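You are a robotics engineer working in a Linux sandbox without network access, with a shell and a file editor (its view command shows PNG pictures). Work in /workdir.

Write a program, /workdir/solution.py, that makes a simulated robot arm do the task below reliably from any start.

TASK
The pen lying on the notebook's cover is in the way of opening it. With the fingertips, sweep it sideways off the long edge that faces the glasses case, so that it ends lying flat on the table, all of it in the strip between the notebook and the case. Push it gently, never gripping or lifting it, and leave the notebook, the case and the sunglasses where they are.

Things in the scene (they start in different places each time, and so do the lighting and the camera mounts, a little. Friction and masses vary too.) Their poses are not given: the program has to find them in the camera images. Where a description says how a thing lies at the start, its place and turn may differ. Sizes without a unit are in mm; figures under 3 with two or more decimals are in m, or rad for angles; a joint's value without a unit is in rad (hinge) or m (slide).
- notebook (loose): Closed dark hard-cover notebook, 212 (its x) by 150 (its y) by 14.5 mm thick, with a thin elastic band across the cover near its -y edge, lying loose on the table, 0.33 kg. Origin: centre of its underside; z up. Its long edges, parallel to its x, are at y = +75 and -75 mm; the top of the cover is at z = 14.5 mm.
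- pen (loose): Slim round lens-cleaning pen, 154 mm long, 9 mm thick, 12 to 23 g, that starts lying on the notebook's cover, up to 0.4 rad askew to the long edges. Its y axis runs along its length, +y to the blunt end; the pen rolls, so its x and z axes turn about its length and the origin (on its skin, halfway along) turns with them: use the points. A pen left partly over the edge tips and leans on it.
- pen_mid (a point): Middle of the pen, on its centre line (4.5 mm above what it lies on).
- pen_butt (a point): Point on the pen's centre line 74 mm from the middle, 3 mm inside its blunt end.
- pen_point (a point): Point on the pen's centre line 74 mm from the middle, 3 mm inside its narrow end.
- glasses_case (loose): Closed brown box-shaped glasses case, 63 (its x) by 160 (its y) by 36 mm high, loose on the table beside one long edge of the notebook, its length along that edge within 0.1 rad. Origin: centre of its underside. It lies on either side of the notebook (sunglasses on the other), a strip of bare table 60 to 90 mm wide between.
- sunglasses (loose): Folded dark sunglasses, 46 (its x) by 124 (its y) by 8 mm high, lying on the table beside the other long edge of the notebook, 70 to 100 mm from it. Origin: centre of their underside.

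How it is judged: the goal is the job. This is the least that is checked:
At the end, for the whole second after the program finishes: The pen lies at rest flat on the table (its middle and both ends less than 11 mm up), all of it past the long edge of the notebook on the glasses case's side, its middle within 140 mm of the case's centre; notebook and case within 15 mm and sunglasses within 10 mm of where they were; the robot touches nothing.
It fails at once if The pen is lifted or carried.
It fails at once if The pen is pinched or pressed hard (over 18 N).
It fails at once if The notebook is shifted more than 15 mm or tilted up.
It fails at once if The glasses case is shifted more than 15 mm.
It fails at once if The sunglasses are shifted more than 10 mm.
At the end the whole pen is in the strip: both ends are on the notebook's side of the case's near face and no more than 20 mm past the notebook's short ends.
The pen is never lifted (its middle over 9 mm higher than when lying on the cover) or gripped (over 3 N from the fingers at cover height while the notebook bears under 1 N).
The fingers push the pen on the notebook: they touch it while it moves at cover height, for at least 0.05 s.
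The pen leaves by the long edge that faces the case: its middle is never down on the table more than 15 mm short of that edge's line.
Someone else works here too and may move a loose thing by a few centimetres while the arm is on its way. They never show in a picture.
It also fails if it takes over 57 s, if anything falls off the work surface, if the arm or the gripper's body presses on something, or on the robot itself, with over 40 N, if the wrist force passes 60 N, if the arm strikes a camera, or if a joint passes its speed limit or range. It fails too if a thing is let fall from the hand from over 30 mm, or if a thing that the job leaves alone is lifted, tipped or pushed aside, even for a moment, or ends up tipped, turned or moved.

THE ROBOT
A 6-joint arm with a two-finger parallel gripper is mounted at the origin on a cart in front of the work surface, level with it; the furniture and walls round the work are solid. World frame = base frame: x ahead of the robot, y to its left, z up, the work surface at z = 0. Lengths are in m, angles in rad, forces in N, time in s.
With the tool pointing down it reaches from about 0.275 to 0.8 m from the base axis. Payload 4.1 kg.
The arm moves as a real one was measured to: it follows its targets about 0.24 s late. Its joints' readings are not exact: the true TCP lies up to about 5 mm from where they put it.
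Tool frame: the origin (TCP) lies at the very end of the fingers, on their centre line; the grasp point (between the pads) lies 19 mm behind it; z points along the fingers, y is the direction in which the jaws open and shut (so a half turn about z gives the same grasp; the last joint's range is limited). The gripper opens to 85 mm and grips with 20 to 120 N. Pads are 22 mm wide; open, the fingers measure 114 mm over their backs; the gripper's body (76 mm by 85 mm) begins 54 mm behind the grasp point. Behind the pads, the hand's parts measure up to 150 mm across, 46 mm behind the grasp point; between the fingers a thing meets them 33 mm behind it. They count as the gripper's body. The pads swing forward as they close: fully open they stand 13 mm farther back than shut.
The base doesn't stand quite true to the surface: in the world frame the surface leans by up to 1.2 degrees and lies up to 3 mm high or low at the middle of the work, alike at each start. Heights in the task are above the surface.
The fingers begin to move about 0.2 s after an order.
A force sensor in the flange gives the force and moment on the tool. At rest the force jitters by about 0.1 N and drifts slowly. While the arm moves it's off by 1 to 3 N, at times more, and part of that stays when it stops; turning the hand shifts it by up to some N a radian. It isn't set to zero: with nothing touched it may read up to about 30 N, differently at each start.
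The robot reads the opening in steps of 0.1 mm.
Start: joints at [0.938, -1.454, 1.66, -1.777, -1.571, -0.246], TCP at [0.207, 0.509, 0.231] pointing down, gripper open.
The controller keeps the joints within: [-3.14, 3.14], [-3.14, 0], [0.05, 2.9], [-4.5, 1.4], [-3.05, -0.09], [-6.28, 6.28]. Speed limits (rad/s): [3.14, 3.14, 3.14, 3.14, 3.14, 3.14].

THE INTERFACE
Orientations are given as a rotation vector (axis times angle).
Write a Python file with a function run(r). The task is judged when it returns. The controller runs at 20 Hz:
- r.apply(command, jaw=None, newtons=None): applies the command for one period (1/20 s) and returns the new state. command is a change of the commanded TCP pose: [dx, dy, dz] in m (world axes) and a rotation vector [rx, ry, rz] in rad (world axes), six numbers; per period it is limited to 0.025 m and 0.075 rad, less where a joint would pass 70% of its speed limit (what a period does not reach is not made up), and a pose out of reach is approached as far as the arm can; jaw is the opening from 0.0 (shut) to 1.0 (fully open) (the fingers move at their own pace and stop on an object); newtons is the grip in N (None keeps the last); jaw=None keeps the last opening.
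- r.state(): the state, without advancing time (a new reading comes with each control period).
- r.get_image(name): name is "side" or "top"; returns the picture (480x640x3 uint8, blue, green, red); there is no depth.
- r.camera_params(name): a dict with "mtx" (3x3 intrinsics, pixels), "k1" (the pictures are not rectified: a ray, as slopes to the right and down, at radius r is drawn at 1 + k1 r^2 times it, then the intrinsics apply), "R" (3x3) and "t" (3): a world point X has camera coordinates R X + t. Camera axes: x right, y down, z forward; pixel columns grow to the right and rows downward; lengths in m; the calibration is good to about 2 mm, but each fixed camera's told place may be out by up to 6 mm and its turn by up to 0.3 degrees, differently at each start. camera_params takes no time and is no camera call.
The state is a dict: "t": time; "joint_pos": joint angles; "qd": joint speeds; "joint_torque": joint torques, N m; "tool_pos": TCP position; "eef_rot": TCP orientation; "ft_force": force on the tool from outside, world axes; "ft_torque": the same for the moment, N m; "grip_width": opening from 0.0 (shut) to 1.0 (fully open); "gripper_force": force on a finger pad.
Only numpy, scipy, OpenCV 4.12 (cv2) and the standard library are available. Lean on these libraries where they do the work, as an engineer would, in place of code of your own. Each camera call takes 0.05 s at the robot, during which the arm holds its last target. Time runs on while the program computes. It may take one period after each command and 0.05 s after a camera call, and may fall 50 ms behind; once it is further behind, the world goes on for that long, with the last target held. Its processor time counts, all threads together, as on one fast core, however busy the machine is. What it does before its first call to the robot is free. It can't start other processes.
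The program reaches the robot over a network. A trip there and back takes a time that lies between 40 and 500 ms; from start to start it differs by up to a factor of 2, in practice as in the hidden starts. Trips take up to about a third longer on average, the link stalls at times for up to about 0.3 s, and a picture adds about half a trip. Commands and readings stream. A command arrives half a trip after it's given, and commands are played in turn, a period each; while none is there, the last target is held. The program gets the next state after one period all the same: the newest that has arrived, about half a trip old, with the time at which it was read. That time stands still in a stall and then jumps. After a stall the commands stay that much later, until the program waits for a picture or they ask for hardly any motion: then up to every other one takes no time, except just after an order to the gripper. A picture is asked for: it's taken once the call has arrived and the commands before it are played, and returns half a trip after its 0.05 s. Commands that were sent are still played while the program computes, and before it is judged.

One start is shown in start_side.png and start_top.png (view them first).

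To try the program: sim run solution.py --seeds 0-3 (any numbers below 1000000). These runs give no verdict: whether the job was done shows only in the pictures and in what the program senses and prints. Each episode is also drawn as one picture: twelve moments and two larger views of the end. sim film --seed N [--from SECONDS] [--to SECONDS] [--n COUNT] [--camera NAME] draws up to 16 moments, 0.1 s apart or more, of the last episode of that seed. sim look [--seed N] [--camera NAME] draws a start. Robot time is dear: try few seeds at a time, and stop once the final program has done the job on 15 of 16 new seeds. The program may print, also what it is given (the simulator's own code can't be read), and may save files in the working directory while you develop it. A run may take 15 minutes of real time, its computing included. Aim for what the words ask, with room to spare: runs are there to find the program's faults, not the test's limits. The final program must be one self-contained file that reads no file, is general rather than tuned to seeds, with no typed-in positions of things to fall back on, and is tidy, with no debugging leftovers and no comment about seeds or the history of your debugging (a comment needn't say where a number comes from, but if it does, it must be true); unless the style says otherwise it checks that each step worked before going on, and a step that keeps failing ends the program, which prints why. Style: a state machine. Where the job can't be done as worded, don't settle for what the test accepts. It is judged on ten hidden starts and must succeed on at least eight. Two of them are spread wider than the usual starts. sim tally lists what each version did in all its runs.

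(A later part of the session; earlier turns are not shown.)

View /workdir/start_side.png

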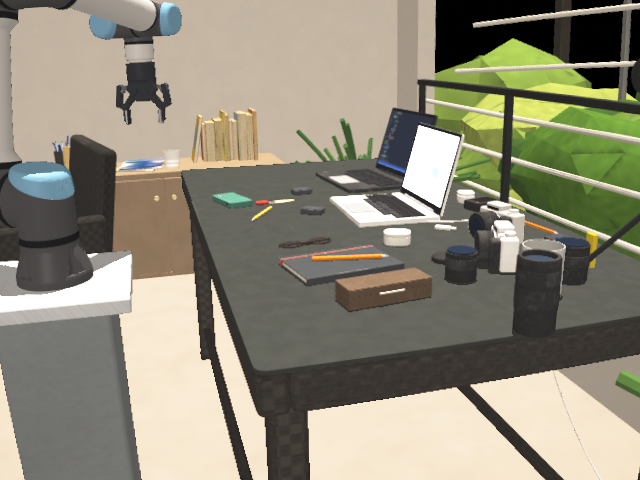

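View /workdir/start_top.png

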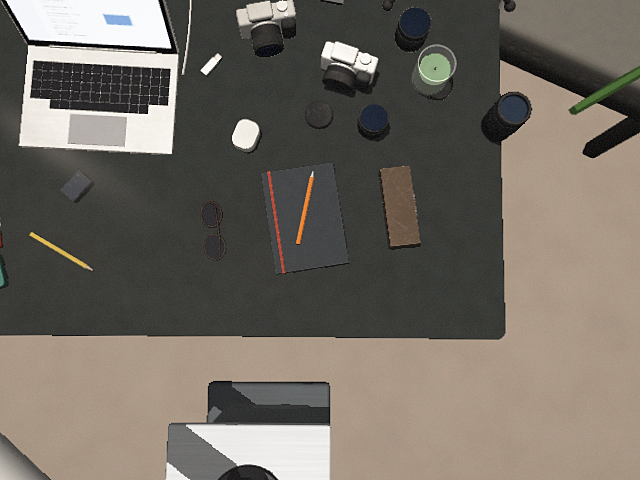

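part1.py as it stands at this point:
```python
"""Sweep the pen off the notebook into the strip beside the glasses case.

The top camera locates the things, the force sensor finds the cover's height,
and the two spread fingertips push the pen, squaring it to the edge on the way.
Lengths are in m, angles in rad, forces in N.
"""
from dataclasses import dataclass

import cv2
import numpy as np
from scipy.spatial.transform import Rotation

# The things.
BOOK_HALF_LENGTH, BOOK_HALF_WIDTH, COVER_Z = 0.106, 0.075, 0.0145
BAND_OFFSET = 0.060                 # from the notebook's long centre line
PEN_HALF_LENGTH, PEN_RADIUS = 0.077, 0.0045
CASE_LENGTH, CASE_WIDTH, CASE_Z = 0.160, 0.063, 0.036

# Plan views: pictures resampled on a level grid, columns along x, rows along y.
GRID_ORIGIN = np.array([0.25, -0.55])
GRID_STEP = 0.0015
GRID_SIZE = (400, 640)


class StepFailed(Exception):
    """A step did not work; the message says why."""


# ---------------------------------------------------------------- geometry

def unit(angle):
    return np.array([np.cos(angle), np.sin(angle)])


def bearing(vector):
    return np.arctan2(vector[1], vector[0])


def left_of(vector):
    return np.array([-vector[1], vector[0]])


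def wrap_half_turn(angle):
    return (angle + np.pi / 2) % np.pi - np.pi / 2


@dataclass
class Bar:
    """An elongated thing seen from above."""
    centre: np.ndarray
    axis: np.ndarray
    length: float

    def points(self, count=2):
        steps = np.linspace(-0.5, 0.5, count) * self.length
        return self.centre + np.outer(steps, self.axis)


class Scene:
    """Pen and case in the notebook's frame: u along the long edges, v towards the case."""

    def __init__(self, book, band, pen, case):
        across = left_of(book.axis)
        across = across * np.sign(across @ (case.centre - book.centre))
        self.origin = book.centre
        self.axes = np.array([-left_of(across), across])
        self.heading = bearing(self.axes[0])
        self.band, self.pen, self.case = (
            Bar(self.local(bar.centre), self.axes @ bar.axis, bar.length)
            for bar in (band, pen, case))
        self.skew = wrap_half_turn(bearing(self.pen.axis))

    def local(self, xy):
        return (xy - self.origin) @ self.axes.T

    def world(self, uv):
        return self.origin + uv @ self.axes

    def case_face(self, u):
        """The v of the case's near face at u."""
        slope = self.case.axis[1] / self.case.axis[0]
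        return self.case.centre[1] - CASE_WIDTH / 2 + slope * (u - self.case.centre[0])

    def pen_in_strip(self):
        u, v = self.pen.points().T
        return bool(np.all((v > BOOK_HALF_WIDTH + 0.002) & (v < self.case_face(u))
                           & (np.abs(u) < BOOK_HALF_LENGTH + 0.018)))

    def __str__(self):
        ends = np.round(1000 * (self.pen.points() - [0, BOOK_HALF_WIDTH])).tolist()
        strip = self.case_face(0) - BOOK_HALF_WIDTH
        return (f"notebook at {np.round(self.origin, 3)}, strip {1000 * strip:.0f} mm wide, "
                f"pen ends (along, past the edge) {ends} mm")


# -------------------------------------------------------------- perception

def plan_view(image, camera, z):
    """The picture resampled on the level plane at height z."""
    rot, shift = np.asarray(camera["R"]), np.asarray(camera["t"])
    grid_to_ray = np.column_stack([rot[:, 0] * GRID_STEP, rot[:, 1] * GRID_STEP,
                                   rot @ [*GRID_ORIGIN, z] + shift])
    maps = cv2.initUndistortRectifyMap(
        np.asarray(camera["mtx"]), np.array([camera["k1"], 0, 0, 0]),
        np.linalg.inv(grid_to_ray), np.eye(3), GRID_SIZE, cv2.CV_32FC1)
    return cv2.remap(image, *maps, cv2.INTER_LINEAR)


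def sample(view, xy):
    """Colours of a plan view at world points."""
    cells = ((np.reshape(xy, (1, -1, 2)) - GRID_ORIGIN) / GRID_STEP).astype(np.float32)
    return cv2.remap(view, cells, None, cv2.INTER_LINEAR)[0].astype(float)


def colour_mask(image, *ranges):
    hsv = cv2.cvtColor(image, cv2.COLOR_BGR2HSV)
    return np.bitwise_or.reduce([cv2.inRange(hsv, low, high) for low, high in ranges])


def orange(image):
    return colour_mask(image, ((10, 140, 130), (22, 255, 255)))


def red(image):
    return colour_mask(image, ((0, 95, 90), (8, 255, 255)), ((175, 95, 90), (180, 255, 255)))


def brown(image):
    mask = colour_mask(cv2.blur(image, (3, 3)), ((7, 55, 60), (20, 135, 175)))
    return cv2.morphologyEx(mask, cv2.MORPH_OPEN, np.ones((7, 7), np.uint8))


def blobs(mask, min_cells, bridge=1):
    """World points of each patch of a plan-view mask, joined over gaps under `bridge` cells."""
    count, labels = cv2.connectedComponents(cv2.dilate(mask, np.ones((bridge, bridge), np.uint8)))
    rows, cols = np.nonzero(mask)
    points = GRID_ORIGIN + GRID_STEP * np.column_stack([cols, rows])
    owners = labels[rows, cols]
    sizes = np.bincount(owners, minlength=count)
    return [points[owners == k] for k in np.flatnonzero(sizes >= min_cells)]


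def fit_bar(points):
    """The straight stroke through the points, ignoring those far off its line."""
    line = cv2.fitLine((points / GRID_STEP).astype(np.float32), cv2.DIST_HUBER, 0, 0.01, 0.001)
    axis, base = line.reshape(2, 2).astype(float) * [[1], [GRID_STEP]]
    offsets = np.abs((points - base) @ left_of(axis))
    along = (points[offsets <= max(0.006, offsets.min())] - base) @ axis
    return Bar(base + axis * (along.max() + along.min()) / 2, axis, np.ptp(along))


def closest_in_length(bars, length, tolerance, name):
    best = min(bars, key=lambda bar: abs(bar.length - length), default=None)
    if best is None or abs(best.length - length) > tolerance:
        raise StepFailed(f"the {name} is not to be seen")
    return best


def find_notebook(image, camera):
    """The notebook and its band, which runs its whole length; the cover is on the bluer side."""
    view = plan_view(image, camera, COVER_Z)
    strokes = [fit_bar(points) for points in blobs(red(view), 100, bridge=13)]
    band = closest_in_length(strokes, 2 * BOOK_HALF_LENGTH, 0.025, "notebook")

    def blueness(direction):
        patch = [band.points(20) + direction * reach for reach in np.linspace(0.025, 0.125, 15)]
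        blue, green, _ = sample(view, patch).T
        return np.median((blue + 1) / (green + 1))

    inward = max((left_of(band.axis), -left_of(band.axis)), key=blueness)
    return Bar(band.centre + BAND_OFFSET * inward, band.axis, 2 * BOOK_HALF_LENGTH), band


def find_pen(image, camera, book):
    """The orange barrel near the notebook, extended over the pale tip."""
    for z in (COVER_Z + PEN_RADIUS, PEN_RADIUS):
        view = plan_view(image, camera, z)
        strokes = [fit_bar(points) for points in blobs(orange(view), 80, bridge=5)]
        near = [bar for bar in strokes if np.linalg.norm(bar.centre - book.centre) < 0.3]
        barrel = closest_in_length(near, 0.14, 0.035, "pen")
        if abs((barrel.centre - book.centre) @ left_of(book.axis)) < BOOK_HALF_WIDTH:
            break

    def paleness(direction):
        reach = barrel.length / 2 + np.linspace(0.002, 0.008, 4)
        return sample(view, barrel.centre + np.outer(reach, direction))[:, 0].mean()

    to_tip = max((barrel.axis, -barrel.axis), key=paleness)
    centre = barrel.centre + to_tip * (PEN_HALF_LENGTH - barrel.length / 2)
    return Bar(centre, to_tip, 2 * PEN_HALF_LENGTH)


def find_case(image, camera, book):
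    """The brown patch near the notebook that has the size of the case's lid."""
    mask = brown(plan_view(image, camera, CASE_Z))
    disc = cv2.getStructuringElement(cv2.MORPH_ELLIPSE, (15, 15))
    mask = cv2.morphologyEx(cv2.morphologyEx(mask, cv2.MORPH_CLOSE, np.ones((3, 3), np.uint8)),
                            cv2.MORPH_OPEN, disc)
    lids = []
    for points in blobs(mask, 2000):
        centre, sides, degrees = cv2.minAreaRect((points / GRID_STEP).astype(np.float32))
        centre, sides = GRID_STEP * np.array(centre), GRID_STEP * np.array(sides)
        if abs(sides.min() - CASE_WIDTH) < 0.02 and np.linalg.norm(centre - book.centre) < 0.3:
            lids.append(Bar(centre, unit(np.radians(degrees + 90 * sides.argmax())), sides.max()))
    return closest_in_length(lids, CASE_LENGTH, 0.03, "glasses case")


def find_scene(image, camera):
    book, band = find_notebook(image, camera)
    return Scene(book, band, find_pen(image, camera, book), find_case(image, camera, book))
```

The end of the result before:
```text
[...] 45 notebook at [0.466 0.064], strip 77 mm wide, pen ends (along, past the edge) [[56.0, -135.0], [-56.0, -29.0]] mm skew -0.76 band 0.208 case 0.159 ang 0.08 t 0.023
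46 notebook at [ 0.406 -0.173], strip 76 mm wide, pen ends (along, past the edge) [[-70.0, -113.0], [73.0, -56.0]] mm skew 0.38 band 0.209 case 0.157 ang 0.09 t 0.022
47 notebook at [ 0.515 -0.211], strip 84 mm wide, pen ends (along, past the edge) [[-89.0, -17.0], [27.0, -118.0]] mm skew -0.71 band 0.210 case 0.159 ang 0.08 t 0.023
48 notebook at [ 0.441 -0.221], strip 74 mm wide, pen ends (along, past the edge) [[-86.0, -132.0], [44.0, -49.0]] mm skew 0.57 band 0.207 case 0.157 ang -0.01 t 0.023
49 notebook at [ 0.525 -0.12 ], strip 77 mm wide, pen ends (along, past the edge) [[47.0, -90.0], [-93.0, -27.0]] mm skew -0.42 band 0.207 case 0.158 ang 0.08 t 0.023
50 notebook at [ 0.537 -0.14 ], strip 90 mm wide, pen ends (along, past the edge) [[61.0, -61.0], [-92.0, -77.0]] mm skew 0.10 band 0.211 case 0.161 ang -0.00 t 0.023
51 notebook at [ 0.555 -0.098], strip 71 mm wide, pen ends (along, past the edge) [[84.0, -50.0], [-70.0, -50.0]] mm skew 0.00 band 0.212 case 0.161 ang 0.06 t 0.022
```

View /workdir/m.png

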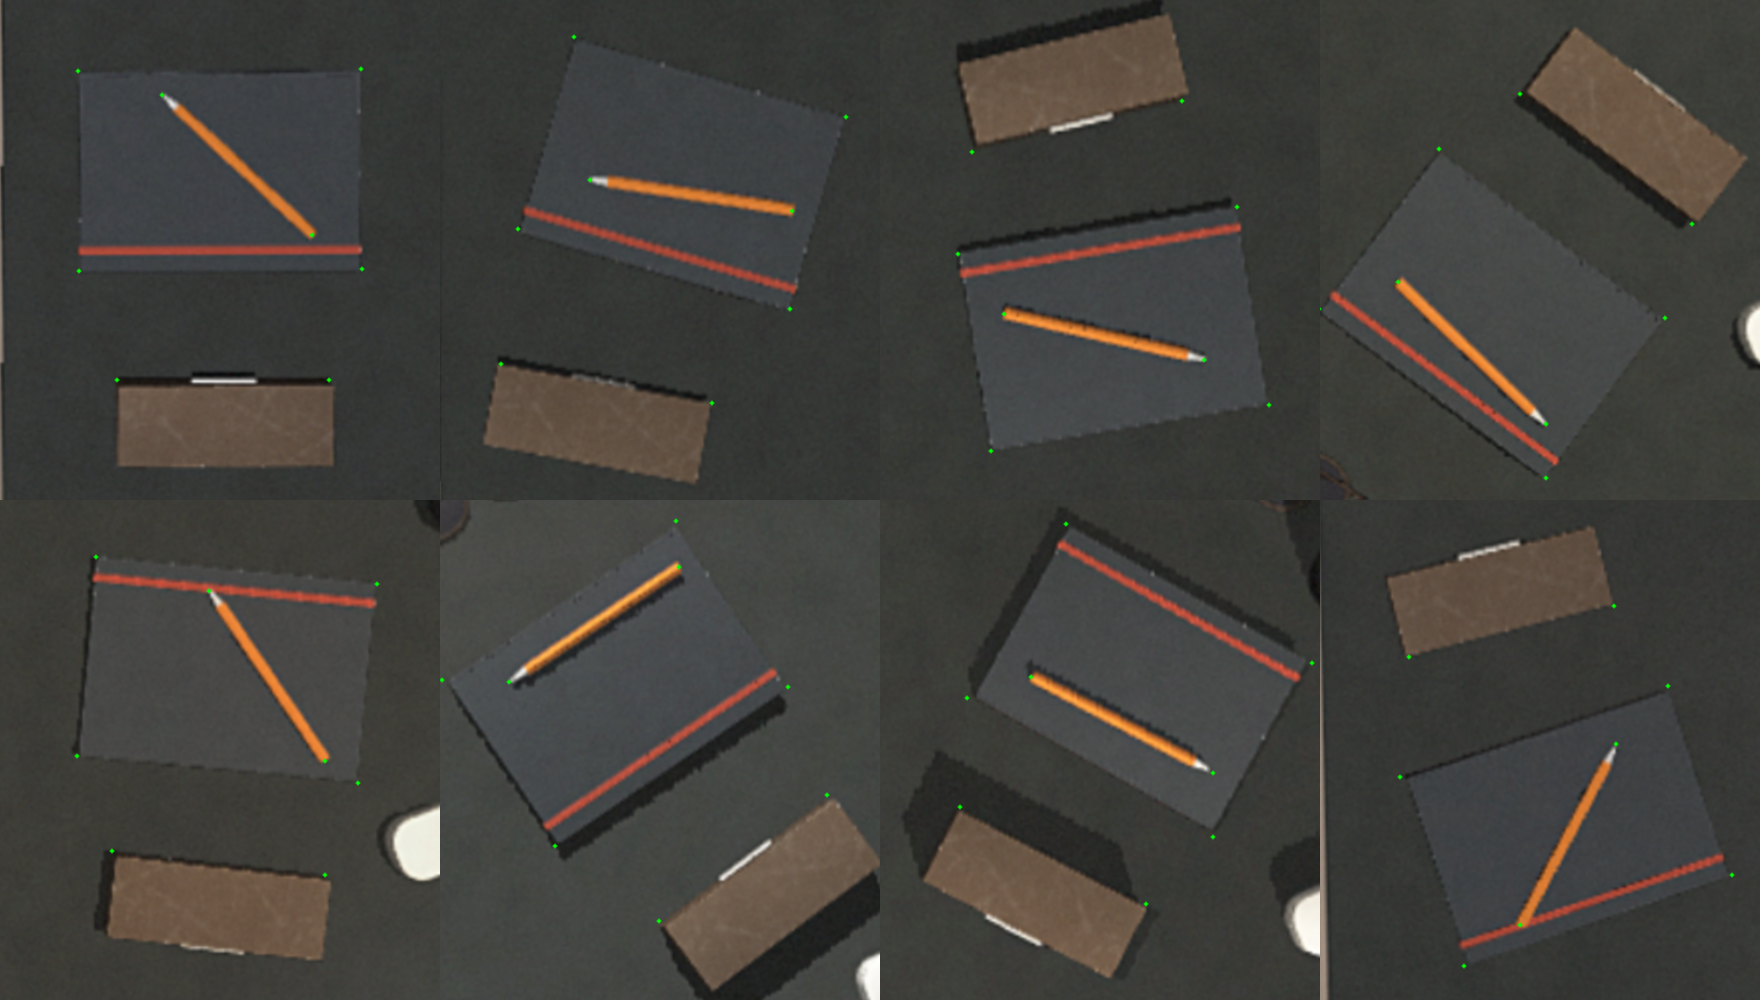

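```bash
cd /workdir; cat > part2.py <<'E'


# ------------------------------------------------------------------ motion

PERIOD = 0.05
TURN_RATE = 1.0

class Arm:
    """Moves the downward tool; a pose is (x, y, z, heading of the jaws' axis)."""

    def __init__(self, robot):
        self.robot = robot
        self.state = robot.state()
        self.target = self.pose()

    def pose(self):
        jaw_axis = Rotation.from_rotvec(self.state["eef_rot"]).apply([0, 1, 0])
        return np.array([*self.state["tool_pos"], bearing(jaw_axis)])

    def step(self, pose):
        dx, dy, dz, turn = pose - self.target
        self.state = self.robot.apply([dx, dy, dz, 0, 0, turn], jaw=JAW)
        self.target = np.array(pose)

    def move(self, goal, speed):
        start, change = self.target, goal - self.target
        seconds = 1.5 * max(np.linalg.norm(change[:3]) / speed, abs(change[3]) / TURN_RATE, 0.2)
        for s in np.linspace(0, 1, int(seconds / PERIOD) + 2)[1:]:
            self.step(start + change * s * s * (3 - 2 * s))
E
cat part1.py part2.py > exp.py; cat >> exp.py <<'E'
JAW=0.75
def run(r):
    import pickle,time
    np.set_printoptions(precision=2,suppress=True,linewidth=150)
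    a=Arm(r); s=find_scene(r.get_image('top'),r.camera_params('top')); print(s, s.band)
    ims=[r.get_image('side')]
    h=a.target[3]+wrap_half_turn(s.heading-a.target[3])
    P=lambda u,v,z:np.array([*s.world(np.array([u,v])),z,h])
    a.move(P(0,0,.1),.5)
    for k,v in enumerate([-.005,.06]):
        a.move(P(0,v,.04),.15);a.move(P(0,v,.021),.05)
        for i in range(20):a.step(a.target)
        ims.append(r.get_image('side'));ims.append(r.get_image('top'))
        print('err',1000*(a.pose()-a.target),a.state['grip_width'],a.target)
        f0=a.state['ft_force'].copy(); L=[]
        log=lambda:L.append([a.state['t'],1000*a.target[2],1000*a.pose()[2],*(a.state['ft_force']-f0)])
        while a.target[2]>-.005 and a.state['ft_force'][2]-f0[2]<4:
            a.step(a.target-[0,0,.00015,0]);log()
        n=len(L)
        for i in range(25):a.step(a.target+[0,0,.0003,0]);log()
        L=np.array(L);print(L[:n-12:6]);print(L[n-12:])
        a.move(P(0,v,.04),.1)
    pickle.dump(ims,open('data/exp.pkl','wb'))
E
sim run exp.py --seeds 20
```

```text
seed 20: ran (20.04 s)
  peaks (forces smoothed over 0.04 s; joint_speed as a share of its limit): {'wrist_N': 21.28, 'joint_speed': 0.39}
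  printed:
    notebook at [ 0.51 -0.21], strip 90 mm wide, pen ends (along, past the edge) [[90.0, -123.0], [-64.0, -123.0]] mm Bar(centre=array([0.  , 0.06]), axis=array([1., 0.]), length=np.float64(0.2138431790471077))
    err [ 0.   -0.    0.06 -0.  ] 0.7499999999999999 [ 0.51 -0.22  0.02 -0.6 ]
    [[ 6.35 20.85 21.01  0.37  0.12 -0.01]
     [ 6.67 19.95 20.99  0.2   0.19  0.29]
     [ 6.96 19.05 20.49 -0.01  0.2   0.08]
     [ 7.24 18.15 19.73  0.06 -0.01 -0.04]
     [ 7.53 17.25 18.98 -0.03 -0.18 -0.05]
     [ 7.86 16.35 18.01  0.    0.75 -0.21]
     [ 8.16 15.45 17.11  0.45  0.74 -0.05]
     [ 8.46 14.55 16.2   0.13  0.15 -0.22]]
    [[ 8.51 14.4  16.05  0.41 -0.14 -0.57]
     [ 8.56 14.25 15.91  0.5   0.55 -0.44]
     [ 8.61 14.1  15.76  0.18  0.28 -0.53]
     [ 8.66 13.95 15.6   0.37  0.45 -0.32]
     [ 8.72 13.8  15.44  0.22  0.72 -0.22]
     [ 8.77 13.65 15.27  0.32  0.06 -0.54]
     [ 8.78 13.5  15.23  0.49  0.24 -0.45]
     [ 8.83 13.35 15.08  0.39  0.58 -0.27]
     [ 8.9  13.2  14.89 -0.07 -0.07 -0.38]
     [ 8.96 13.05 14.75 -0.56  0.78  1.83]
     [ 9.01 12.9  14.68 -1.27  1.23  3.68]
     [ 9.05 12.75 14.62 -2.07  1.44  5.53]
     [ 9.11 13.05 14.56 -3.46  2.22  7.74]
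     [ 9.16 13.35 14.52 -2.97  1.96  9.13]
     [ 9.18 13.65 14.5  -3.64  2.57  9.27]
     [ 9.22 13.95 14.46 -3.83  2.93 10.8 ]
     [ 9.32 14.25 14.37 -4.54  3.56 13.91]
     [ 9.37 14.55 14.32 -5.19  3.7  16.51]
     [ 9.42 14.85 14.29 -5.57  3.91 18.3 ]
     [ 9.42 15.15 14.29 -5.57  3.91 18.3 ]
     [ 9.46 15.45 14.26 -5.65  4.43 19.81]
     [ 9.55 15.75 14.26 -5.47  4.18 19.22]
     [ 9.59 16.05 14.29 -4.73  3.63 17.56]
     [ 9.64 16.35 14.34 -3.47  3.24 14.45]
     [ 9.67 16.65 14.37 -3.36  2.81 13.04]
     [ 9.72 16.95 14.43 -1.8   2.21  9.9 ]
     [ 9.8  17.25 14.58  0.27  0.77  4.58]
     [ 9.84 17.55 14.66  1.16 -0.27  2.39]
     [ 9.89 17.85 14.77  0.83 -0.32  0.38]
     [ 9.96 18.15 14.95  0.16  0.41 -0.01]
     [ 9.99 18.45 15.1   0.55  0.11 -0.27]
     [10.04 18.75 15.35  0.44  0.2  -0.22]
     [10.07 19.05 15.54  0.5   0.32 -0.67]
     [10.1  19.35 15.7   0.48  0.35 -0.4 ]
     [10.15 19.65 15.98 -0.04  0.49 -0.42]
     [10.27 19.95 16.69  0.44  0.07 -0.67]
     [10.32 20.25 16.97  0.43  0.29 -0.63]]
    err [-0.01  0.    0.04 -0.  ] 0.7499999999999999 [ 0.55 -0.16  0.02 -0.6 ]
    [[13.88 20.85 21.   -0.03 -0.09  0.09]
     [14.18 19.95 20.99 -0.2  -0.03 -0.05]
     [14.46 19.05 20.64  0.13 -0.01  0.26]
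     [14.76 18.15 19.86  0.3  -0.11  0.5 ]
     [15.07 17.25 18.93  0.32 -0.08  0.62]
     [15.38 16.35 17.99  0.58 -0.57  0.65]
     [15.67 15.45 17.13  0.29 -0.11  0.65]
     [15.97 14.55 16.21  0.45 -0.14  0.83]]
    [[16.25 13.65 15.4   0.83  0.13  0.41]
     [16.3  13.5  15.24  0.61  0.13  0.43]
     [16.38 13.35 14.98  0.68 -0.24  0.58]
     [16.42 13.2  14.89  0.72 -0.64  0.2 ]
     [16.47 13.05 14.73  0.58 -0.32 -0.  ]
     [16.52 12.9  14.55  0.34 -0.35  0.45]
     [16.57 12.75 14.41  0.61 -0.15  0.72]
     [16.62 12.6  14.26  0.73 -0.17  0.61]
     [16.68 12.45 14.11  0.68  0.06  0.51]
     [16.72 12.3  13.99  0.86 -0.06  1.11]
     [16.76 12.15 13.91 -0.19  0.29  2.78]
     [16.83 12.   13.81 -2.03  1.09  5.44]
     [16.88 12.3  13.76 -2.67  1.23  7.22]
     [16.93 12.6  13.72 -2.69  1.14  8.29]
     [16.98 12.9  13.67 -2.96  1.39  9.28]
     [17.02 13.2  13.62 -3.66  1.61 11.07]
     [17.04 13.5  13.61 -3.71  1.98 11.82]
     [17.07 13.8  13.59 -3.93  1.72 12.7 ]
     [17.12 14.1  13.54 -4.51  2.36 14.1 ]
     [17.22 14.4  13.46 -5.61  2.56 18.23]
     [17.27 14.7  13.44 -5.55  2.96 18.47]
     [17.32 15.   13.49 -5.29  2.57 17.25]
     [17.38 15.3  13.52 -4.07  1.85 14.89]
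     [17.43 15.6  13.56 -3.24  1.2  11.76]
     [17.48 15.9  13.63 -2.26  1.06  9.28]
     [17.52 16.2  13.7  -1.09  0.26  6.34]
     [17.55 16.5  13.76 -0.03  0.02  5.01]
     [17.6  16.8  13.84  1.38 -0.53  2.03]
     [17.67 17.1  13.97  0.52 -0.25  0.45]
     [17.71 17.4  14.08  0.38  0.08 -0.16]
     [17.76 17.7  14.33  0.94 -0.34  0.44]
     [17.82 18.   14.69  0.4  -0.45 -0.27]
     [17.88 18.3  15.03  0.64 -0.21 -0.28]
     [17.93 18.6  15.33  0.66 -0.23  0.06]
     [17.96 18.9  15.47  0.63 -0.13  0.33]
     [18.01 19.2  15.78  0.75 -0.05 -0.39]
     [18.06 19.5  16.09  0.48 -0.2   0.04]]
seed 20 drawn, picture: /workdir/pics/film_5_20.png
1 run
```

```bash
cd /workdir; python3 -c "
import pickle
exec(open('part1.py').read())
I=pickle.load(open('data/exp.pkl','rb'))
def m(i):
    o=i//3; o[brown(i)>0]=(255,0,0); o[orange(i)>0]=(0,255,255); o[red(i)>0]=(0,0,255); return o
cv2.imwrite('m.png',np.vstack([np.hstack([I[1],I[3],I[2]]),np.hstack([m(I[0]),m(I[1]),m(I[3])])]))"
```

View /workdir/m.png

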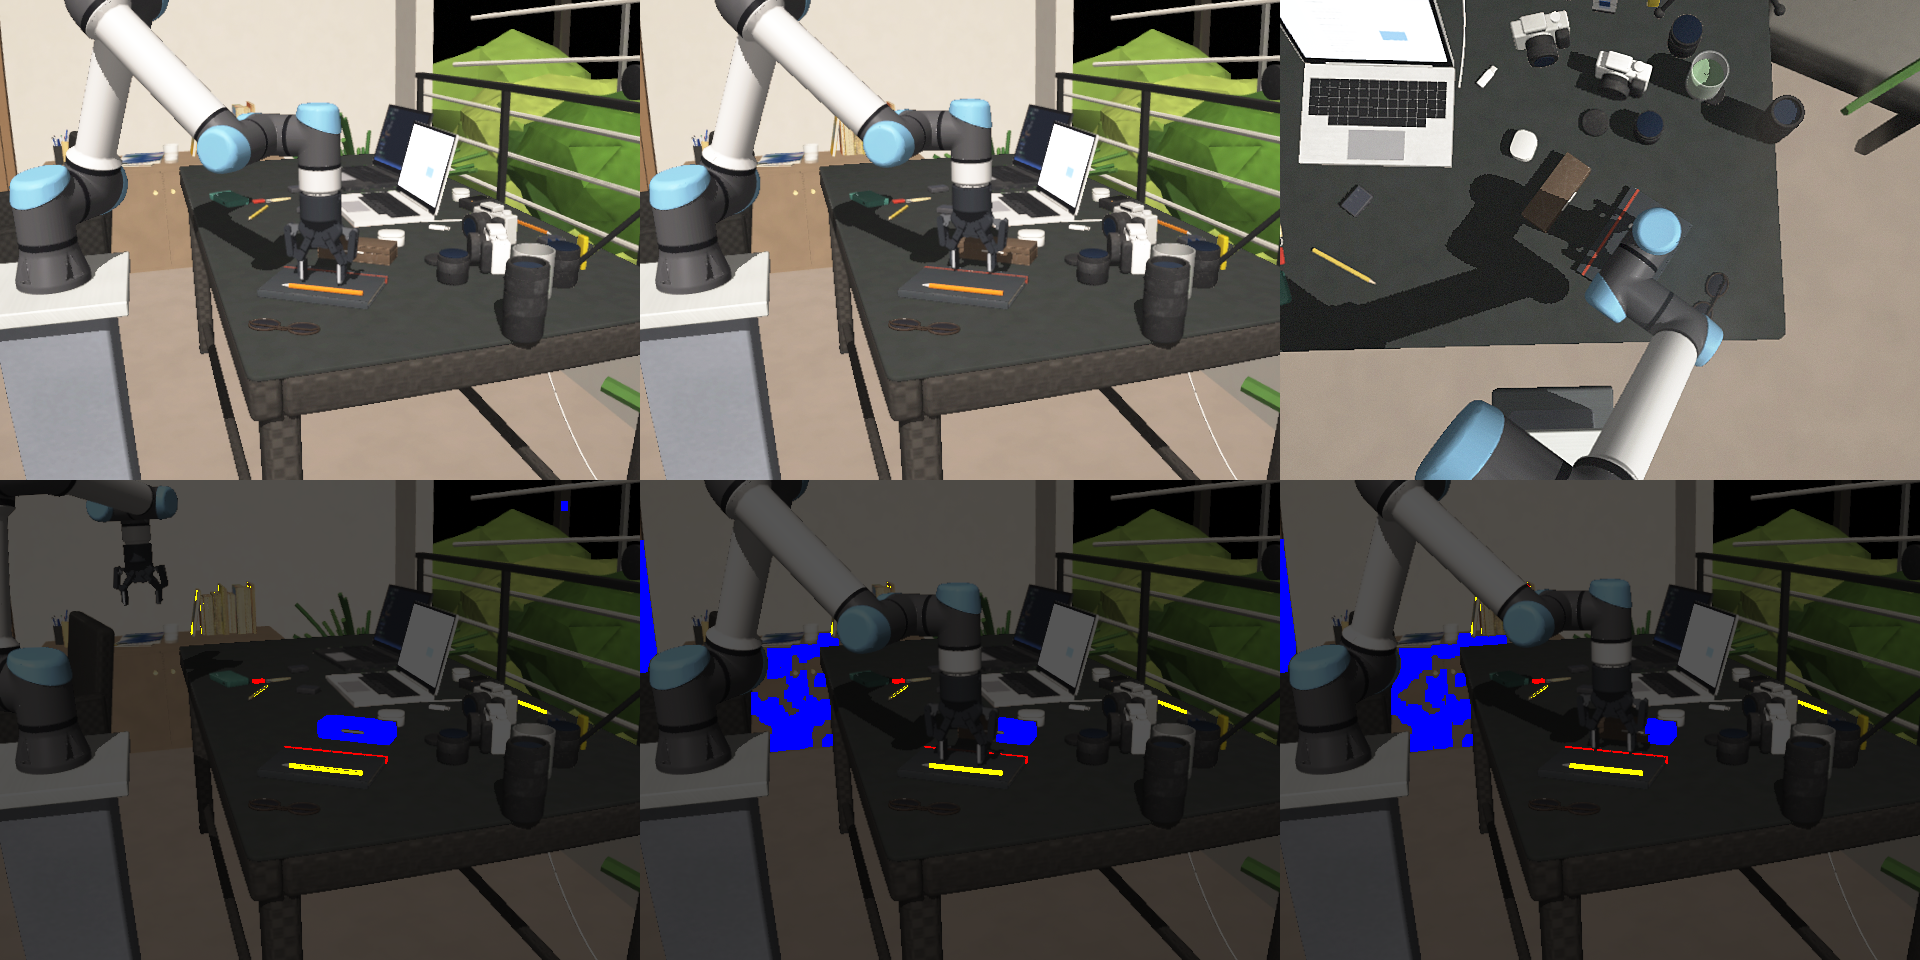

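```bash
cd /workdir; python3 - <<'E'
s=open('part1.py').read()
s=s.replace('''from dataclasses import dataclass
''','''from collections import Counter
from dataclasses import dataclass
from enum import Enum, auto
from itertools import product
''').replace('from scipy.spatial.transform','from scipy.spatial.distance import cdist\nfrom scipy.spatial.transform')
s=s.replace('''GRID_SIZE = (400, 640)
''','''GRID_SIZE = (400, 640)
CHANGED_PIXELS = 15                 # this many in the side view mean that a thing has moved

# The hand.
JAW = 0.75
PAD_SPREAD, PAD_HALF_WIDTH = 0.036, 0.011
PUSH_OFFSET = PAD_HALF_WIDTH + PEN_RADIUS
AIM_ERROR = 0.018                   # allowance for camera and arm calibration together

# Motion.
PERIOD = 0.05
TRAVEL_SPEED, NEAR_SPEED, SWEEP_SPEED, TOUCH_SPEED = 0.5, 0.15, 0.03, 0.002
TURN_RATE = 1.0
TRAVEL_Z, HOVER_Z = 0.12, 0.05
TOUCH_Z_RANGE = (0.022, -0.006)     # tool heights between which the cover is felt for
MAX_SLOPE = 0.03
SKIM_GAP = 0.0018                   # from the cover up to the fingertips while sweeping
TURN_RADIUS = 0.06                  # of the arc that squares the pen to the edge
TOUCH_FORCE, BUMP_FORCE = 2.5, 8.0

MAX_TRIES = 3
LAST_START = 44.0                   # s; a sweep begun later might not end in time
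''')
s=s.replace("def __init__(self, book, band, pen, case)","def __init__(self, book, pen, case)")
s=s.replace('''        self.band, self.pen, self.case = (
            Bar(self.local(bar.centre), self.axes @ bar.axis, bar.length)
            for bar in (band, pen, case))''','''        self.pen, self.case = (Bar(self.local(bar.centre), self.axes @ bar.axis, bar.length)
                               for bar in (pen, case))''')
s=s.replace('"""The notebook and its band, which runs its whole length; the cover is on the bluer side."""','"""The red band runs the notebook\'s whole length; the cover lies on its bluer side."""')
s=s.replace("2 * BOOK_HALF_LENGTH), band\n","2 * BOOK_HALF_LENGTH)\n").replace("book, band = find_notebook","book = find_notebook").replace("Scene(book, band, ","Scene(book, ")
s+='''

def changed_pixels(before, after, camera, scene):
    """How many pixels round the things have newly taken the pen's, band's or case's colour.

    The arm and its shadow only hide such pixels, so they do not count as a change.
    """
    corners = product((-0.16, 0.16), (-0.12, 0.27))
    box = np.array([[*scene.world(np.array(uv)), z] for uv in corners for z in (0, CASE_Z)])
    outline, _ = cv2.projectPoints(box, cv2.Rodrigues(camera["R"])[0], camera["t"],
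                                   camera["mtx"], np.array([camera["k1"], 0, 0, 0]))
    region = cv2.fillConvexPoly(np.zeros(before.shape[:2], np.uint8),
                                cv2.convexHull(outline.astype(np.int32)), 255)

    def redness(image):
        smooth = cv2.blur(image.astype(np.float32) + 1, (3, 1))
        return smooth[..., 2] / smooth.sum(axis=2)

    region[redness(after) - redness(before) < 0.04] = 0
    return sum(np.count_nonzero(region & mask(after) & ~cv2.dilate(mask(before), None))
               for mask in (orange, red, brown))


# ---------------------------------------------------------------- planning
# A spot is (u, v, skew): where the tool is in the notebook's frame, and how its jaws are turned.

def touch_spots(scene):
    """Two spots far apart along the sweep with both fingertips on the cover, clear of the pen."""
    spots = np.array(list(product(np.linspace(-0.05, 0.05, 11), np.linspace(-0.05, 0.05, 21),
                                  (0.0, scene.skew))))
    jaw_axes = unit(spots[:, 2])
    free = np.ones(len(spots), bool)
    for side in (-1, 1):
        pads = spots[:, :2] + side * PAD_SPREAD * jaw_axes.T
        free &= np.all(np.abs(pads) < [BOOK_HALF_LENGTH - AIM_ERROR,
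                                       BOOK_HALF_WIDTH + PAD_HALF_WIDTH - AIM_ERROR], axis=1)
        for edge in (-PAD_HALF_WIDTH, PAD_HALF_WIDTH):
            gaps = cdist(pads + edge * left_of(jaw_axes).T, scene.pen.points(40)).min(axis=1)
            free &= gaps > PEN_RADIUS + AIM_ERROR
    if not free.any():
        raise StepFailed("no free place on the cover to touch")
    spots = spots[free]
    detour = 0.7 * np.abs(spots[:, 0] - scene.pen.centre[0])
    return spots[np.argmax(spots[:, 1] - detour)], spots[np.argmin(spots[:, 1] + detour)]


def sweep_spots(scene):
    """Up to the pen from behind, round an arc that squares it, then straight over the edge."""
    centre, skew = scene.pen.centre, scene.skew
    rear_end = min(scene.pen.points(), key=lambda end: end[1])
    if rear_end[1] > BOOK_HALF_WIDTH + PEN_RADIUS:
        raise StepFailed("the pen is off the notebook but not wholly in the strip")
    if centre[1] > BOOK_HALF_WIDTH - 2 * PEN_RADIUS:
        # The pen leans on the edge: push straight at the end that is still up.
        centre, skew = np.array([0.8 * centre[0] + 0.2 * rear_end[0], rear_end[1]]), 0.0

    room = BAND_OFFSET - centre[1]
    radius = np.clip(room / max(abs(np.sin(skew)), 1e-3), PAD_SPREAD, TURN_RADIUS) * np.sign(skew)
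    pivot = centre + radius * unit(skew)
    spots = [[*(centre - (PUSH_OFFSET + AIM_ERROR) * left_of(unit(skew))), skew]]
    for angle in np.linspace(skew, 0, 12):
        spots.append([*(pivot - radius * unit(angle) - PUSH_OFFSET * left_of(unit(angle))), angle])
    u = spots[-1][0]
    overrun = min(AIM_ERROR, (scene.case_face(u) - BOOK_HALF_WIDTH) / 3)
    spots.append([u, BOOK_HALF_WIDTH + overrun - PAD_HALF_WIDTH, 0.0])
    return np.array(spots)


def cover_height(touches, xy):
    """The tool's height when the fingertips are on the cover at xy, from two touches."""
    first, second = touches
    middle, change = (first + second) / 2, second - first
    span = max(np.linalg.norm(change[:2]), 0.03)
    slope = np.clip(change[2] / span, -MAX_SLOPE, MAX_SLOPE)
    return middle[2] + slope * (xy - middle[:2]) @ change[:2] / span


# ------------------------------------------------------------------ motion

class Arm:
    """Moves the downward-pointing tool. A pose is (x, y, z, heading of the jaws' axis)."""

    def __init__(self, robot):
        self.robot = robot
        self.state = robot.state()
        self.target = self.pose()

    def pose(self):
        jaw_axis = Rotation.from_rotvec(self.state["eef_rot"]).apply([0, 1, 0])
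        return np.array([*self.state["tool_pos"], bearing(jaw_axis)])

    def force(self):
        return np.array(self.state["ft_force"])

    def step(self, pose):
        dx, dy, dz, turn = pose - self.target
        self.state = self.robot.apply([dx, dy, dz, 0, 0, turn], jaw=JAW)
        self.target = np.array(pose)

    def follow(self, poses, guarded):
        unloaded = self.force()
        for pose in poses:
            self.step(pose)
            if guarded and np.linalg.norm(self.force() - unloaded) > BUMP_FORCE:
                self.ease_off()
                raise StepFailed("the fingers met resistance")

    def ease_off(self):
        self.step(self.target + [0, 0, 0.004, 0])

    def move(self, goal, speed, guarded=False):
        """A straight move that starts and ends smoothly; `speed` is its peak."""
        change = goal - self.target
        seconds = 1.5 * max(np.linalg.norm(change[:3]) / speed, abs(change[3]) / TURN_RATE, 0.25)
        s = np.linspace(0, 1, int(seconds / PERIOD) + 2)[1:]
        self.follow(self.target + np.outer(s * s * (3 - 2 * s), change), guarded)

    def move_to_height(self, z, speed, guarded=False):
        self.move(np.array([*self.target[:2], z, self.target[3]]), speed, guarded)

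    def glide(self, poses, speed):
        """A guarded move through the poses at a steady speed."""
        legs = np.linalg.norm(np.diff(poses[:, :3], axis=0), axis=1)
        marks = np.concatenate([[0], np.cumsum(legs)])
        s = np.linspace(0, marks[-1], int(marks[-1] / (speed * PERIOD)) + 2)
        self.follow(np.column_stack([np.interp(s, marks, values) for values in poses.T]), True)

    def settle(self, tolerance=0.001):
        """Wait until the arm reports that it is at its target."""
        for _ in range(round(2.5 / PERIOD)):
            self.step(self.target)
            if np.linalg.norm((self.pose() - self.target)[:3]) < tolerance:
                return
        self.target = self.pose()
        raise StepFailed("the arm did not reach its target")

    def feel_down(self, lowest):
        """Creep down until the fingertips touch; return where the tool was then."""
        readings = [self.force()[2]] * 10
        while self.target[2] > lowest:
            self.step(self.target - [0, 0, TOUCH_SPEED * PERIOD, 0])
            readings.append(self.force()[2])
            if min(readings[-2:]) - np.median(readings[-30:-5]) > TOUCH_FORCE:
                contact = self.pose()[:3]
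                self.ease_off()
                return contact
        raise StepFailed("the fingertips did not find the cover")


# ----------------------------------------------------------- state machine

class State(Enum):
    LOOK = auto()
    TOUCH = auto()
    LOWER = auto()
    SWEEP = auto()
    WITHDRAW = auto()
    DONE = auto()
    FAILED = auto()


class Job:
    """Each state's method returns the next state, or raises StepFailed."""

    def __init__(self, robot):
        self.robot = robot
        self.arm = Arm(robot)
        self.home = self.arm.target
        self.cameras = {name: robot.camera_params(name) for name in ("top", "side")}
        self.scene = self.side_view = self.path = None
        self.touches = []
        self.sweeps = 0

    def run(self):
        actions = {State.LOOK: self.look, State.TOUCH: self.touch, State.LOWER: self.lower,
                   State.SWEEP: self.sweep, State.WITHDRAW: self.withdraw}
        failures = Counter()
        state = State.LOOK
        while state in actions:
            try:
                state = actions[state]()
            except StepFailed as reason:
                print(f"{state.name} failed: {reason}")
                failures[state] += 1
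                if failures[state] < MAX_TRIES:
                    state = State.WITHDRAW
                else:
                    state = self.give_up(f"{state.name} keeps failing: {reason}")

    def look(self):
        """With the arm out of the way, find the things and decide what is left to do."""
        self.side_view = self.robot.get_image("side")
        self.scene = find_scene(self.robot.get_image("top"), self.cameras["top"])
        print(f"Seen: {self.scene}")
        if self.scene.pen_in_strip():
            return self.confirm_rest()
        if self.sweeps >= MAX_TRIES:
            return self.give_up(f"the pen is not in the strip after {self.sweeps} sweeps")
        return State.TOUCH if len(self.touches) < 2 else State.LOWER

    def touch(self):
        """Feel the cover's height at the next of the two spots."""
        if self.out_of_time():
            return self.give_up("no time is left to measure the cover")
        self.hover(self.tool_pose(touch_spots(self.scene)[len(self.touches)]))
        highest, lowest = TOUCH_Z_RANGE
        if self.touches:
            known = self.touches[0]
            doubt = MAX_SLOPE * np.linalg.norm(self.arm.target[:2] - known[:2]) + 0.0015
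            highest, lowest = known[2] + doubt, known[2] - doubt - 0.002
        self.arm.move_to_height(highest, NEAR_SPEED)
        self.arm.settle()
        try:
            self.touches.append(self.arm.feel_down(lowest))
        except StepFailed:
            self.touches.clear()
            raise
        self.arm.move_to_height(HOVER_Z, NEAR_SPEED)
        return State.TOUCH if len(self.touches) < 2 else State.LOWER

    def lower(self):
        """Bring the fingertips down behind the pen, just clear of the cover."""
        if self.out_of_time():
            return self.give_up("no time is left for a sweep")
        self.path = np.array([self.tool_pose(spot) for spot in sweep_spots(self.scene)])
        self.path[:, 2] = cover_height(self.touches, self.path[:, :2]) + SKIM_GAP
        start = self.path[0]
        self.hover(start)
        self.arm.move_to_height(start[2] + 2 * PEN_RADIUS, NEAR_SPEED)
        self.arm.move(start, 0.012, guarded=True)
        self.arm.settle(0.0005)
        self.check_unmoved()
        return State.SWEEP

    def sweep(self):
        """Push the pen over the edge; LOOK checks the outcome."""
        self.sweeps += 1
        self.arm.glide(self.path, SWEEP_SPEED)
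        self.arm.settle()
        return State.WITHDRAW

    def withdraw(self):
        """Rise and leave the top camera's view."""
        self.rise()
        self.arm.move(self.home, TRAVEL_SPEED)
        self.arm.settle(0.05)
        return State.LOOK

    def confirm_rest(self):
        """The job is done once two pictures in a row show the pen at one place in the strip."""
        for _ in range(MAX_TRIES):
            earlier = self.scene.pen.centre
            self.arm.follow([self.arm.target] * 6, False)
            self.scene = find_scene(self.robot.get_image("top"), self.cameras["top"])
            if np.linalg.norm(self.scene.pen.centre - earlier) < 0.002:
                if not self.scene.pen_in_strip():
                    raise StepFailed("the pen has left the strip")
                print("Done: the pen is at rest in the strip.")
                return State.DONE
        raise StepFailed("the pen is still rolling")

    def give_up(self, reason):
        print(f"Giving up: {reason}")
        self.rise()
        return State.FAILED

    def out_of_time(self):
        return self.robot.state()["t"] > LAST_START

    def rise(self):
        if self.arm.target[2] < TRAVEL_Z:
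            self.arm.move_to_height(TRAVEL_Z, 2 * NEAR_SPEED)

    def tool_pose(self, spot):
        """The hovering pose for a spot, with the half turn of the hand that is nearer home."""
        heading = self.home[3] + wrap_half_turn(self.scene.heading - self.home[3])
        return np.array([*self.scene.world(spot[:2]), HOVER_Z, heading + spot[2]])

    def hover(self, pose):
        """Go above a pose and make sure that nothing was moved meanwhile."""
        x, y, _, heading = pose
        if self.arm.target[2] > TRAVEL_Z:
            self.arm.move(np.array([x, y, TRAVEL_Z, heading]), TRAVEL_SPEED)
        self.arm.move(np.array([x, y, HOVER_Z, heading]), NEAR_SPEED)
        self.check_unmoved()

    def check_unmoved(self):
        view = self.robot.get_image("side")
        if changed_pixels(self.side_view, view, self.cameras["side"], self.scene) >= CHANGED_PIXELS:
            raise StepFailed("something has moved since the last look")


def run(r):
    Job(r).run()
'''
open('solution.py','w').write(s)
E
cat > trace.py <<'E'

import pickle,time
np.set_printoptions(precision=1,suppress=True,linewidth=200)
_cp=changed_pixels
def changed_pixels(*a):
    n=_cp(*a); print('  changed',n,'t %.1f'%J.robot.state()['t']); return n
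_fd=Arm.feel_down
def fd(s,l):
    c=_fd(s,l); print('  touch',c*1000,'uv',1000*J.scene.local(c[:2]),'t %.1f'%s.state['t']); return c
Arm.feel_down=fd
_gl=Arm.glide
def gl(s,p,v):
    n=len(LOG); f=s.force()
    try:_gl(s,p,v)
    finally:
        L=np.array(LOG[n:]); g=1000*(L[:,3]-cover_height(J.touches,L[:,1:3]))
        print('  sweep t %.1f-%.1f gap %.2f..%.2f'%(L[0,0],L[-1,0],g.min(),g.max()),'F',np.abs(L[:,4:7]-f).max(0))
Arm.glide=gl
LOG=[];IM=[]
class W:
    def __init__(s,r): s.r=r; s.state=r.state; s.camera_params=r.camera_params
    def apply(s,*a,**k):
        x=s.r.apply(*a,**k); LOG.append([x['t'],*x['tool_pos'],*x['ft_force']]); return x
    def get_image(s,n):
        i=s.r.get_image(n); IM.append((n,s.r.state()['t'],i)); return i
def run(r):
    global J
    J=Job(W(r)); J.run(); n='data/r_%.0f.pkl'%(time.time()*100%1e7); print('  ',n)
    pickle.dump((LOG,IM,J.cameras),open(n,'wb'))
E
cat solution.py trace.py > dev.py; sim run dev.py --seeds 0-3
```

```text
seed 0: ran (28.63 s)
  peaks (forces smoothed over 0.04 s; joint_speed as a share of its limit): {'wrist_N': 14.53, 'joint_speed': 0.5}
  printed:
    Seen: notebook at [ 0.5 -0.3], strip 91 mm wide, pen ends (along, past the edge) [[87.0, -71.0], [-65.0, -51.0]] mm
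      changed 0 t 4.2
      touch [ 503.6 -215.2   14.7] uv [10. 50.] t 9.5
      changed 0 t 11.4
      touch [ 531.6 -311.2   15.8] uv [ 10. -50.] t 14.7
      changed 0 t 16.0
      changed 0 t 18.3
      sweep t 18.4-21.8 gap 1.79..1.85 F [0.9 1.5 1. ]
    Seen: notebook at [ 0.5 -0.3], strip 91 mm wide, pen ends (along, past the edge) [[89.0, 19.0], [-65.0, 20.0]] mm
    Done: the pen is at rest in the strip.
       data/r_1591887.pkl
seed 1: ran (30.78 s)
  peaks (forces smoothed over 0.04 s; joint_speed as a share of its limit): {'wrist_N': 16.73, 'joint_speed': 0.57}
  printed:
    Seen: notebook at [0.5 0. ], strip 69 mm wide, pen ends (along, past the edge) [[71.0, -98.0], [-82.0, -117.0]] mm
      changed 0 t 3.9
      touch [545.8 -18.4  12.2] uv [-10.  50.] t 10.4
      changed 0 t 11.8
      touch [518.9  17.7  12. ] uv [-10.   5.] t 15.1
      changed 0 t 16.7
      changed 0 t 19.1
      sweep t 19.2-24.2 gap 1.79..1.82 F [1.2 1.3 1.1]
    Seen: notebook at [0.5 0. ], strip 69 mm wide, pen ends (along, past the edge) [[72.0, 18.0], [-82.0, 17.0]] mm
    Done: the pen is at rest in the strip.
       data/r_1592044.pkl
seed 2: ran (31.49 s)
  peaks (forces smoothed over 0.04 s; joint_speed as a share of its limit): {'wrist_N': 17.41, 'joint_speed': 0.43}
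  printed:
    Seen: notebook at [ 0.5 -0.1], strip 80 mm wide, pen ends (along, past the edge) [[79.0, -50.0], [-63.0, -109.0]] mm
      changed 0 t 4.2
      touch [ 520.1 -187.7   14.1] uv [10. 50.] t 9.9
      changed 0 t 11.8
      touch [536.5 -89.   13. ] uv [ 10. -50.] t 16.4
      changed 0 t 17.7
      changed 0 t 20.3
      sweep t 20.3-24.4 gap 1.80..1.84 F [1.1 1.4 0.9]
    Seen: notebook at [ 0.5 -0.1], strip 80 mm wide, pen ends (along, past the edge) [[82.0, 20.0], [-72.0, 20.0]] mm
    Done: the pen is at rest in the strip.
       data/r_1592275.pkl
seed 3: ran (28.27 s)
  peaks (forces smoothed over 0.04 s; joint_speed as a share of its limit): {'wrist_N': 15.61, 'joint_speed': 0.62}
  printed:
    Seen: notebook at [ 0.5 -0.1], strip 82 mm wide, pen ends (along, past the edge) [[69.0, -26.0], [-43.0, -132.0]] mm
      changed 0 t 3.5
      touch [494.7 -26.8  12.6] uv [10. 40.] t 9.9
      changed 0 t 11.5
      touch [ 514.5 -106.9   13.4] uv [ 30. -40.] t 14.6
      changed 0 t 16.0
      changed 0 t 18.3
      sweep t 18.3-22.5 gap 1.77..1.83 F [1.2 1.2 1.2]
    Seen: notebook at [ 0.5 -0.1], strip 82 mm wide, pen ends (along, past the edge) [[74.0, 21.0], [-80.0, 20.0]] mm
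    Done: the pen is at rest in the strip.
       data/r_1591808.pkl
seed 0 drawn, picture: /workdir/pics/film_9_0.png
seed 1 drawn, picture: /workdir/pics/film_9_1.png
seed 2 drawn, picture: /workdir/pics/film_9_2.png
seed 3 drawn, picture: /workdir/pics/film_9_3.png
4 run
```

View /workdir/pics/film_9_3.png

```bash
cd /workdir; sim film --seed 3 --from 18.8 --to 23.3 --n 12 --camera side
```

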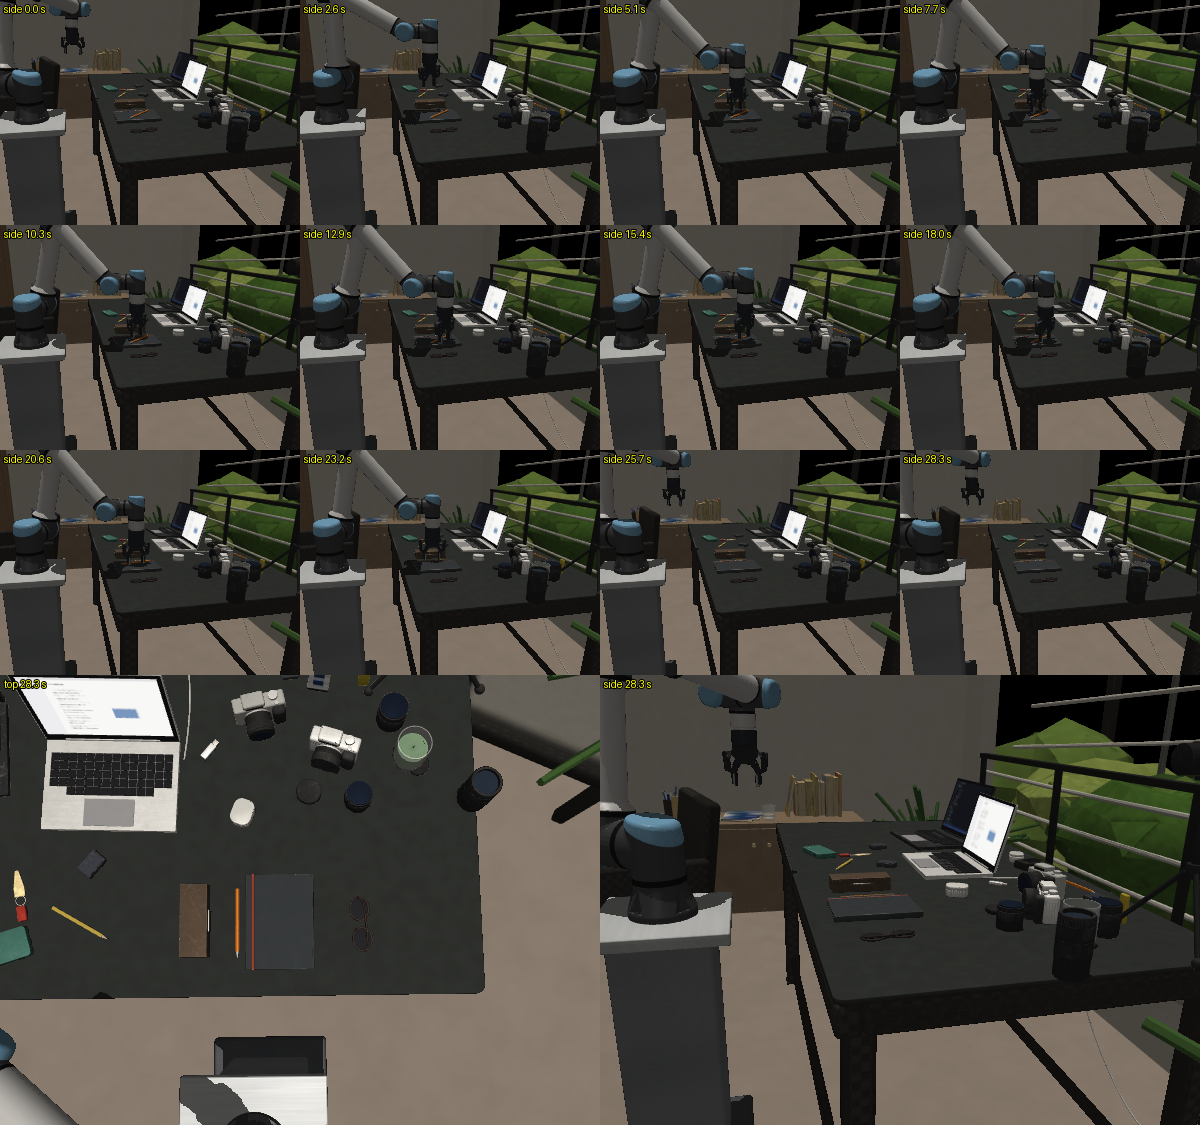

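```text
picture: /workdir/pics/part_0_3.png
```

```bash
cd /workdir; sed -i 's/precision=1,/precision=3,/' trace.py; cat solution.py trace.py > dev.py; sim run dev.py --seeds 17,20,23,34,42,43 | grep -v drawn
```

```text
seed 17: ran (28.16 s)
  peaks (forces smoothed over 0.04 s; joint_speed as a share of its limit): {'wrist_N': 11.38, 'joint_speed': 0.63}
  printed:
    Seen: notebook at [ 0.572 -0.105], strip 69 mm wide, pen ends (along, past the edge) [[79.0, -15.0], [-19.0, -134.0]] mm
      changed 0 t 3.6
      touch [577.802 -64.657  12.681] uv [10.046 39.984] t 9.8
      changed 0 t 11.4
      touch [ 625.086 -140.588   13.416] uv [ 50.038 -40.029] t 14.7
      changed 0 t 15.9
      changed 0 t 18.2
      sweep t 18.2-22.4 gap 1.75..1.84 F [1.819 1.12  1.048]
    Seen: notebook at [ 0.572 -0.106], strip 69 mm wide, pen ends (along, past the edge) [[77.0, 18.0], [-77.0, 18.0]] mm
    Done: the pen is at rest in the strip.
       data/r_1596756.pkl
seed 20: ran (31.36 s)
  peaks (forces smoothed over 0.04 s; joint_speed as a share of its limit): {'wrist_N': 12.59, 'joint_speed': 0.37}
  printed:
    Seen: notebook at [ 0.512 -0.213], strip 90 mm wide, pen ends (along, past the edge) [[90.0, -123.0], [-64.0, -123.0]] mm
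      changed 0 t 4.3
      touch [ 548.081 -177.084   14.007] uv [10.051 49.993] t 10.1
      changed 0 t 11.6
      touch [ 514.384 -226.723   14.767] uv [ 10.081 -10.003] t 14.6
      changed 0 t 16.2
      changed 0 t 18.7
      sweep t 18.7-24.2 gap 1.78..1.82 F [1.055 1.243 0.833]
    Seen: notebook at [ 0.512 -0.213], strip 90 mm wide, pen ends (along, past the edge) [[90.0, 19.0], [-64.0, 19.0]] mm
    Done: the pen is at rest in the strip.
       data/r_1597115.pkl
seed 23: ran (27.79 s)
  peaks (forces smoothed over 0.04 s; joint_speed as a share of its limit): {'wrist_N': 13.5, 'joint_speed': 0.55}
  printed:
    Seen: notebook at [ 0.595 -0.173], strip 78 mm wide, pen ends (along, past the edge) [[-75.0, -35.0], [79.0, -39.0]] mm
      changed 0 t 4.3
      touch [ 595.47  -173.067   13.816] uv [ 0.013 -0.054] t 10.1
      changed 0 t 11.5
      touch [ 621.77  -215.598   14.219] uv [  0.019 -50.059] t 14.6
      changed 0 t 16.0
      changed 0 t 18.5
      sweep t 18.6-21.2 gap 1.77..1.83 F [1.818 1.207 1.594]
    Seen: notebook at [ 0.595 -0.173], strip 78 mm wide, pen ends (along, past the edge) [[-75.0, 18.0], [79.0, 17.0]] mm
    Done: the pen is at rest in the strip.
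       data/r_1596806.pkl
seed 34: ran (29.92 s)
  peaks (forces smoothed over 0.04 s; joint_speed as a share of its limit): {'wrist_N': 12.62, 'joint_speed': 0.52}
  printed:
    Seen: notebook at [ 0.512 -0.09 ], strip 89 mm wide, pen ends (along, past the edge) [[78.0, -136.0], [-35.0, -31.0]] mm
      changed 0 t 3.9
      touch [ 502.338 -133.295   13.657] uv [19.953 40.037] t 9.7
      changed 0 t 11.4
      touch [501.719 -50.855  12.612] uv [ -0.089 -39.932] t 15.6
      changed 0 t 16.7
      changed 0 t 19.1
      sweep t 19.2-23.5 gap 1.78..1.82 F [1.075 0.9   1.548]
    Seen: notebook at [ 0.512 -0.09 ], strip 89 mm wide, pen ends (along, past the edge) [[119.0, 20.0], [-35.0, 20.0]] mm
    Done: the pen is at rest in the strip.
       data/r_1597200.pkl
seed 42: ran (28.07 s)
  peaks (forces smoothed over 0.04 s; joint_speed as a share of its limit): {'wrist_N': 22.79, 'joint_speed': 0.49}
  printed:
    Seen: notebook at [ 0.448 -0.185], strip 77 mm wide, pen ends (along, past the edge) [[-71.0, -114.0], [72.0, -57.0]] mm
      changed 0 t 3.6
      touch [ 448.603 -134.555   13.831] uv [ 0.037 49.959] t 9.3
      changed 1 t 11.1
      touch [ 446.561 -234.525   15.235] uv [  0.018 -50.031] t 14.2
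      changed 1 t 15.3
      changed 0 t 17.6
      sweep t 17.7-22.0 gap 1.77..1.84 F [1.416 2.226 1.1  ]
    Seen: notebook at [ 0.448 -0.185], strip 77 mm wide, pen ends (along, past the edge) [[-82.0, 19.0], [72.0, 19.0]] mm
    Done: the pen is at rest in the strip.
       data/r_1599610.pkl
seed 43: ran (27.22 s)
  peaks (forces smoothed over 0.04 s; joint_speed as a share of its limit): {'wrist_N': 11.83, 'joint_speed': 0.42}
  printed:
    Seen: notebook at [ 0.529 -0.204], strip 87 mm wide, pen ends (along, past the edge) [[-91.0, -18.0], [26.0, -118.0]] mm
      changed 0 t 3.8
      touch [ 524.553 -162.578   14.025] uv [-9.936 39.982] t 9.4
      changed 0 t 10.9
      touch [ 493.688 -239.088   15.111] uv [-29.921 -40.063] t 13.9
      changed 0 t 15.0
      changed 0 t 17.3
      sweep t 17.4-21.1 gap 1.78..1.83 F [1.401 1.331 0.847]
    Seen: notebook at [ 0.529 -0.204], strip 87 mm wide, pen ends (along, past the edge) [[-94.0, 20.0], [60.0, 19.0]] mm
    Done: the pen is at rest in the strip.
       data/r_1599835.pkl
6 run
```

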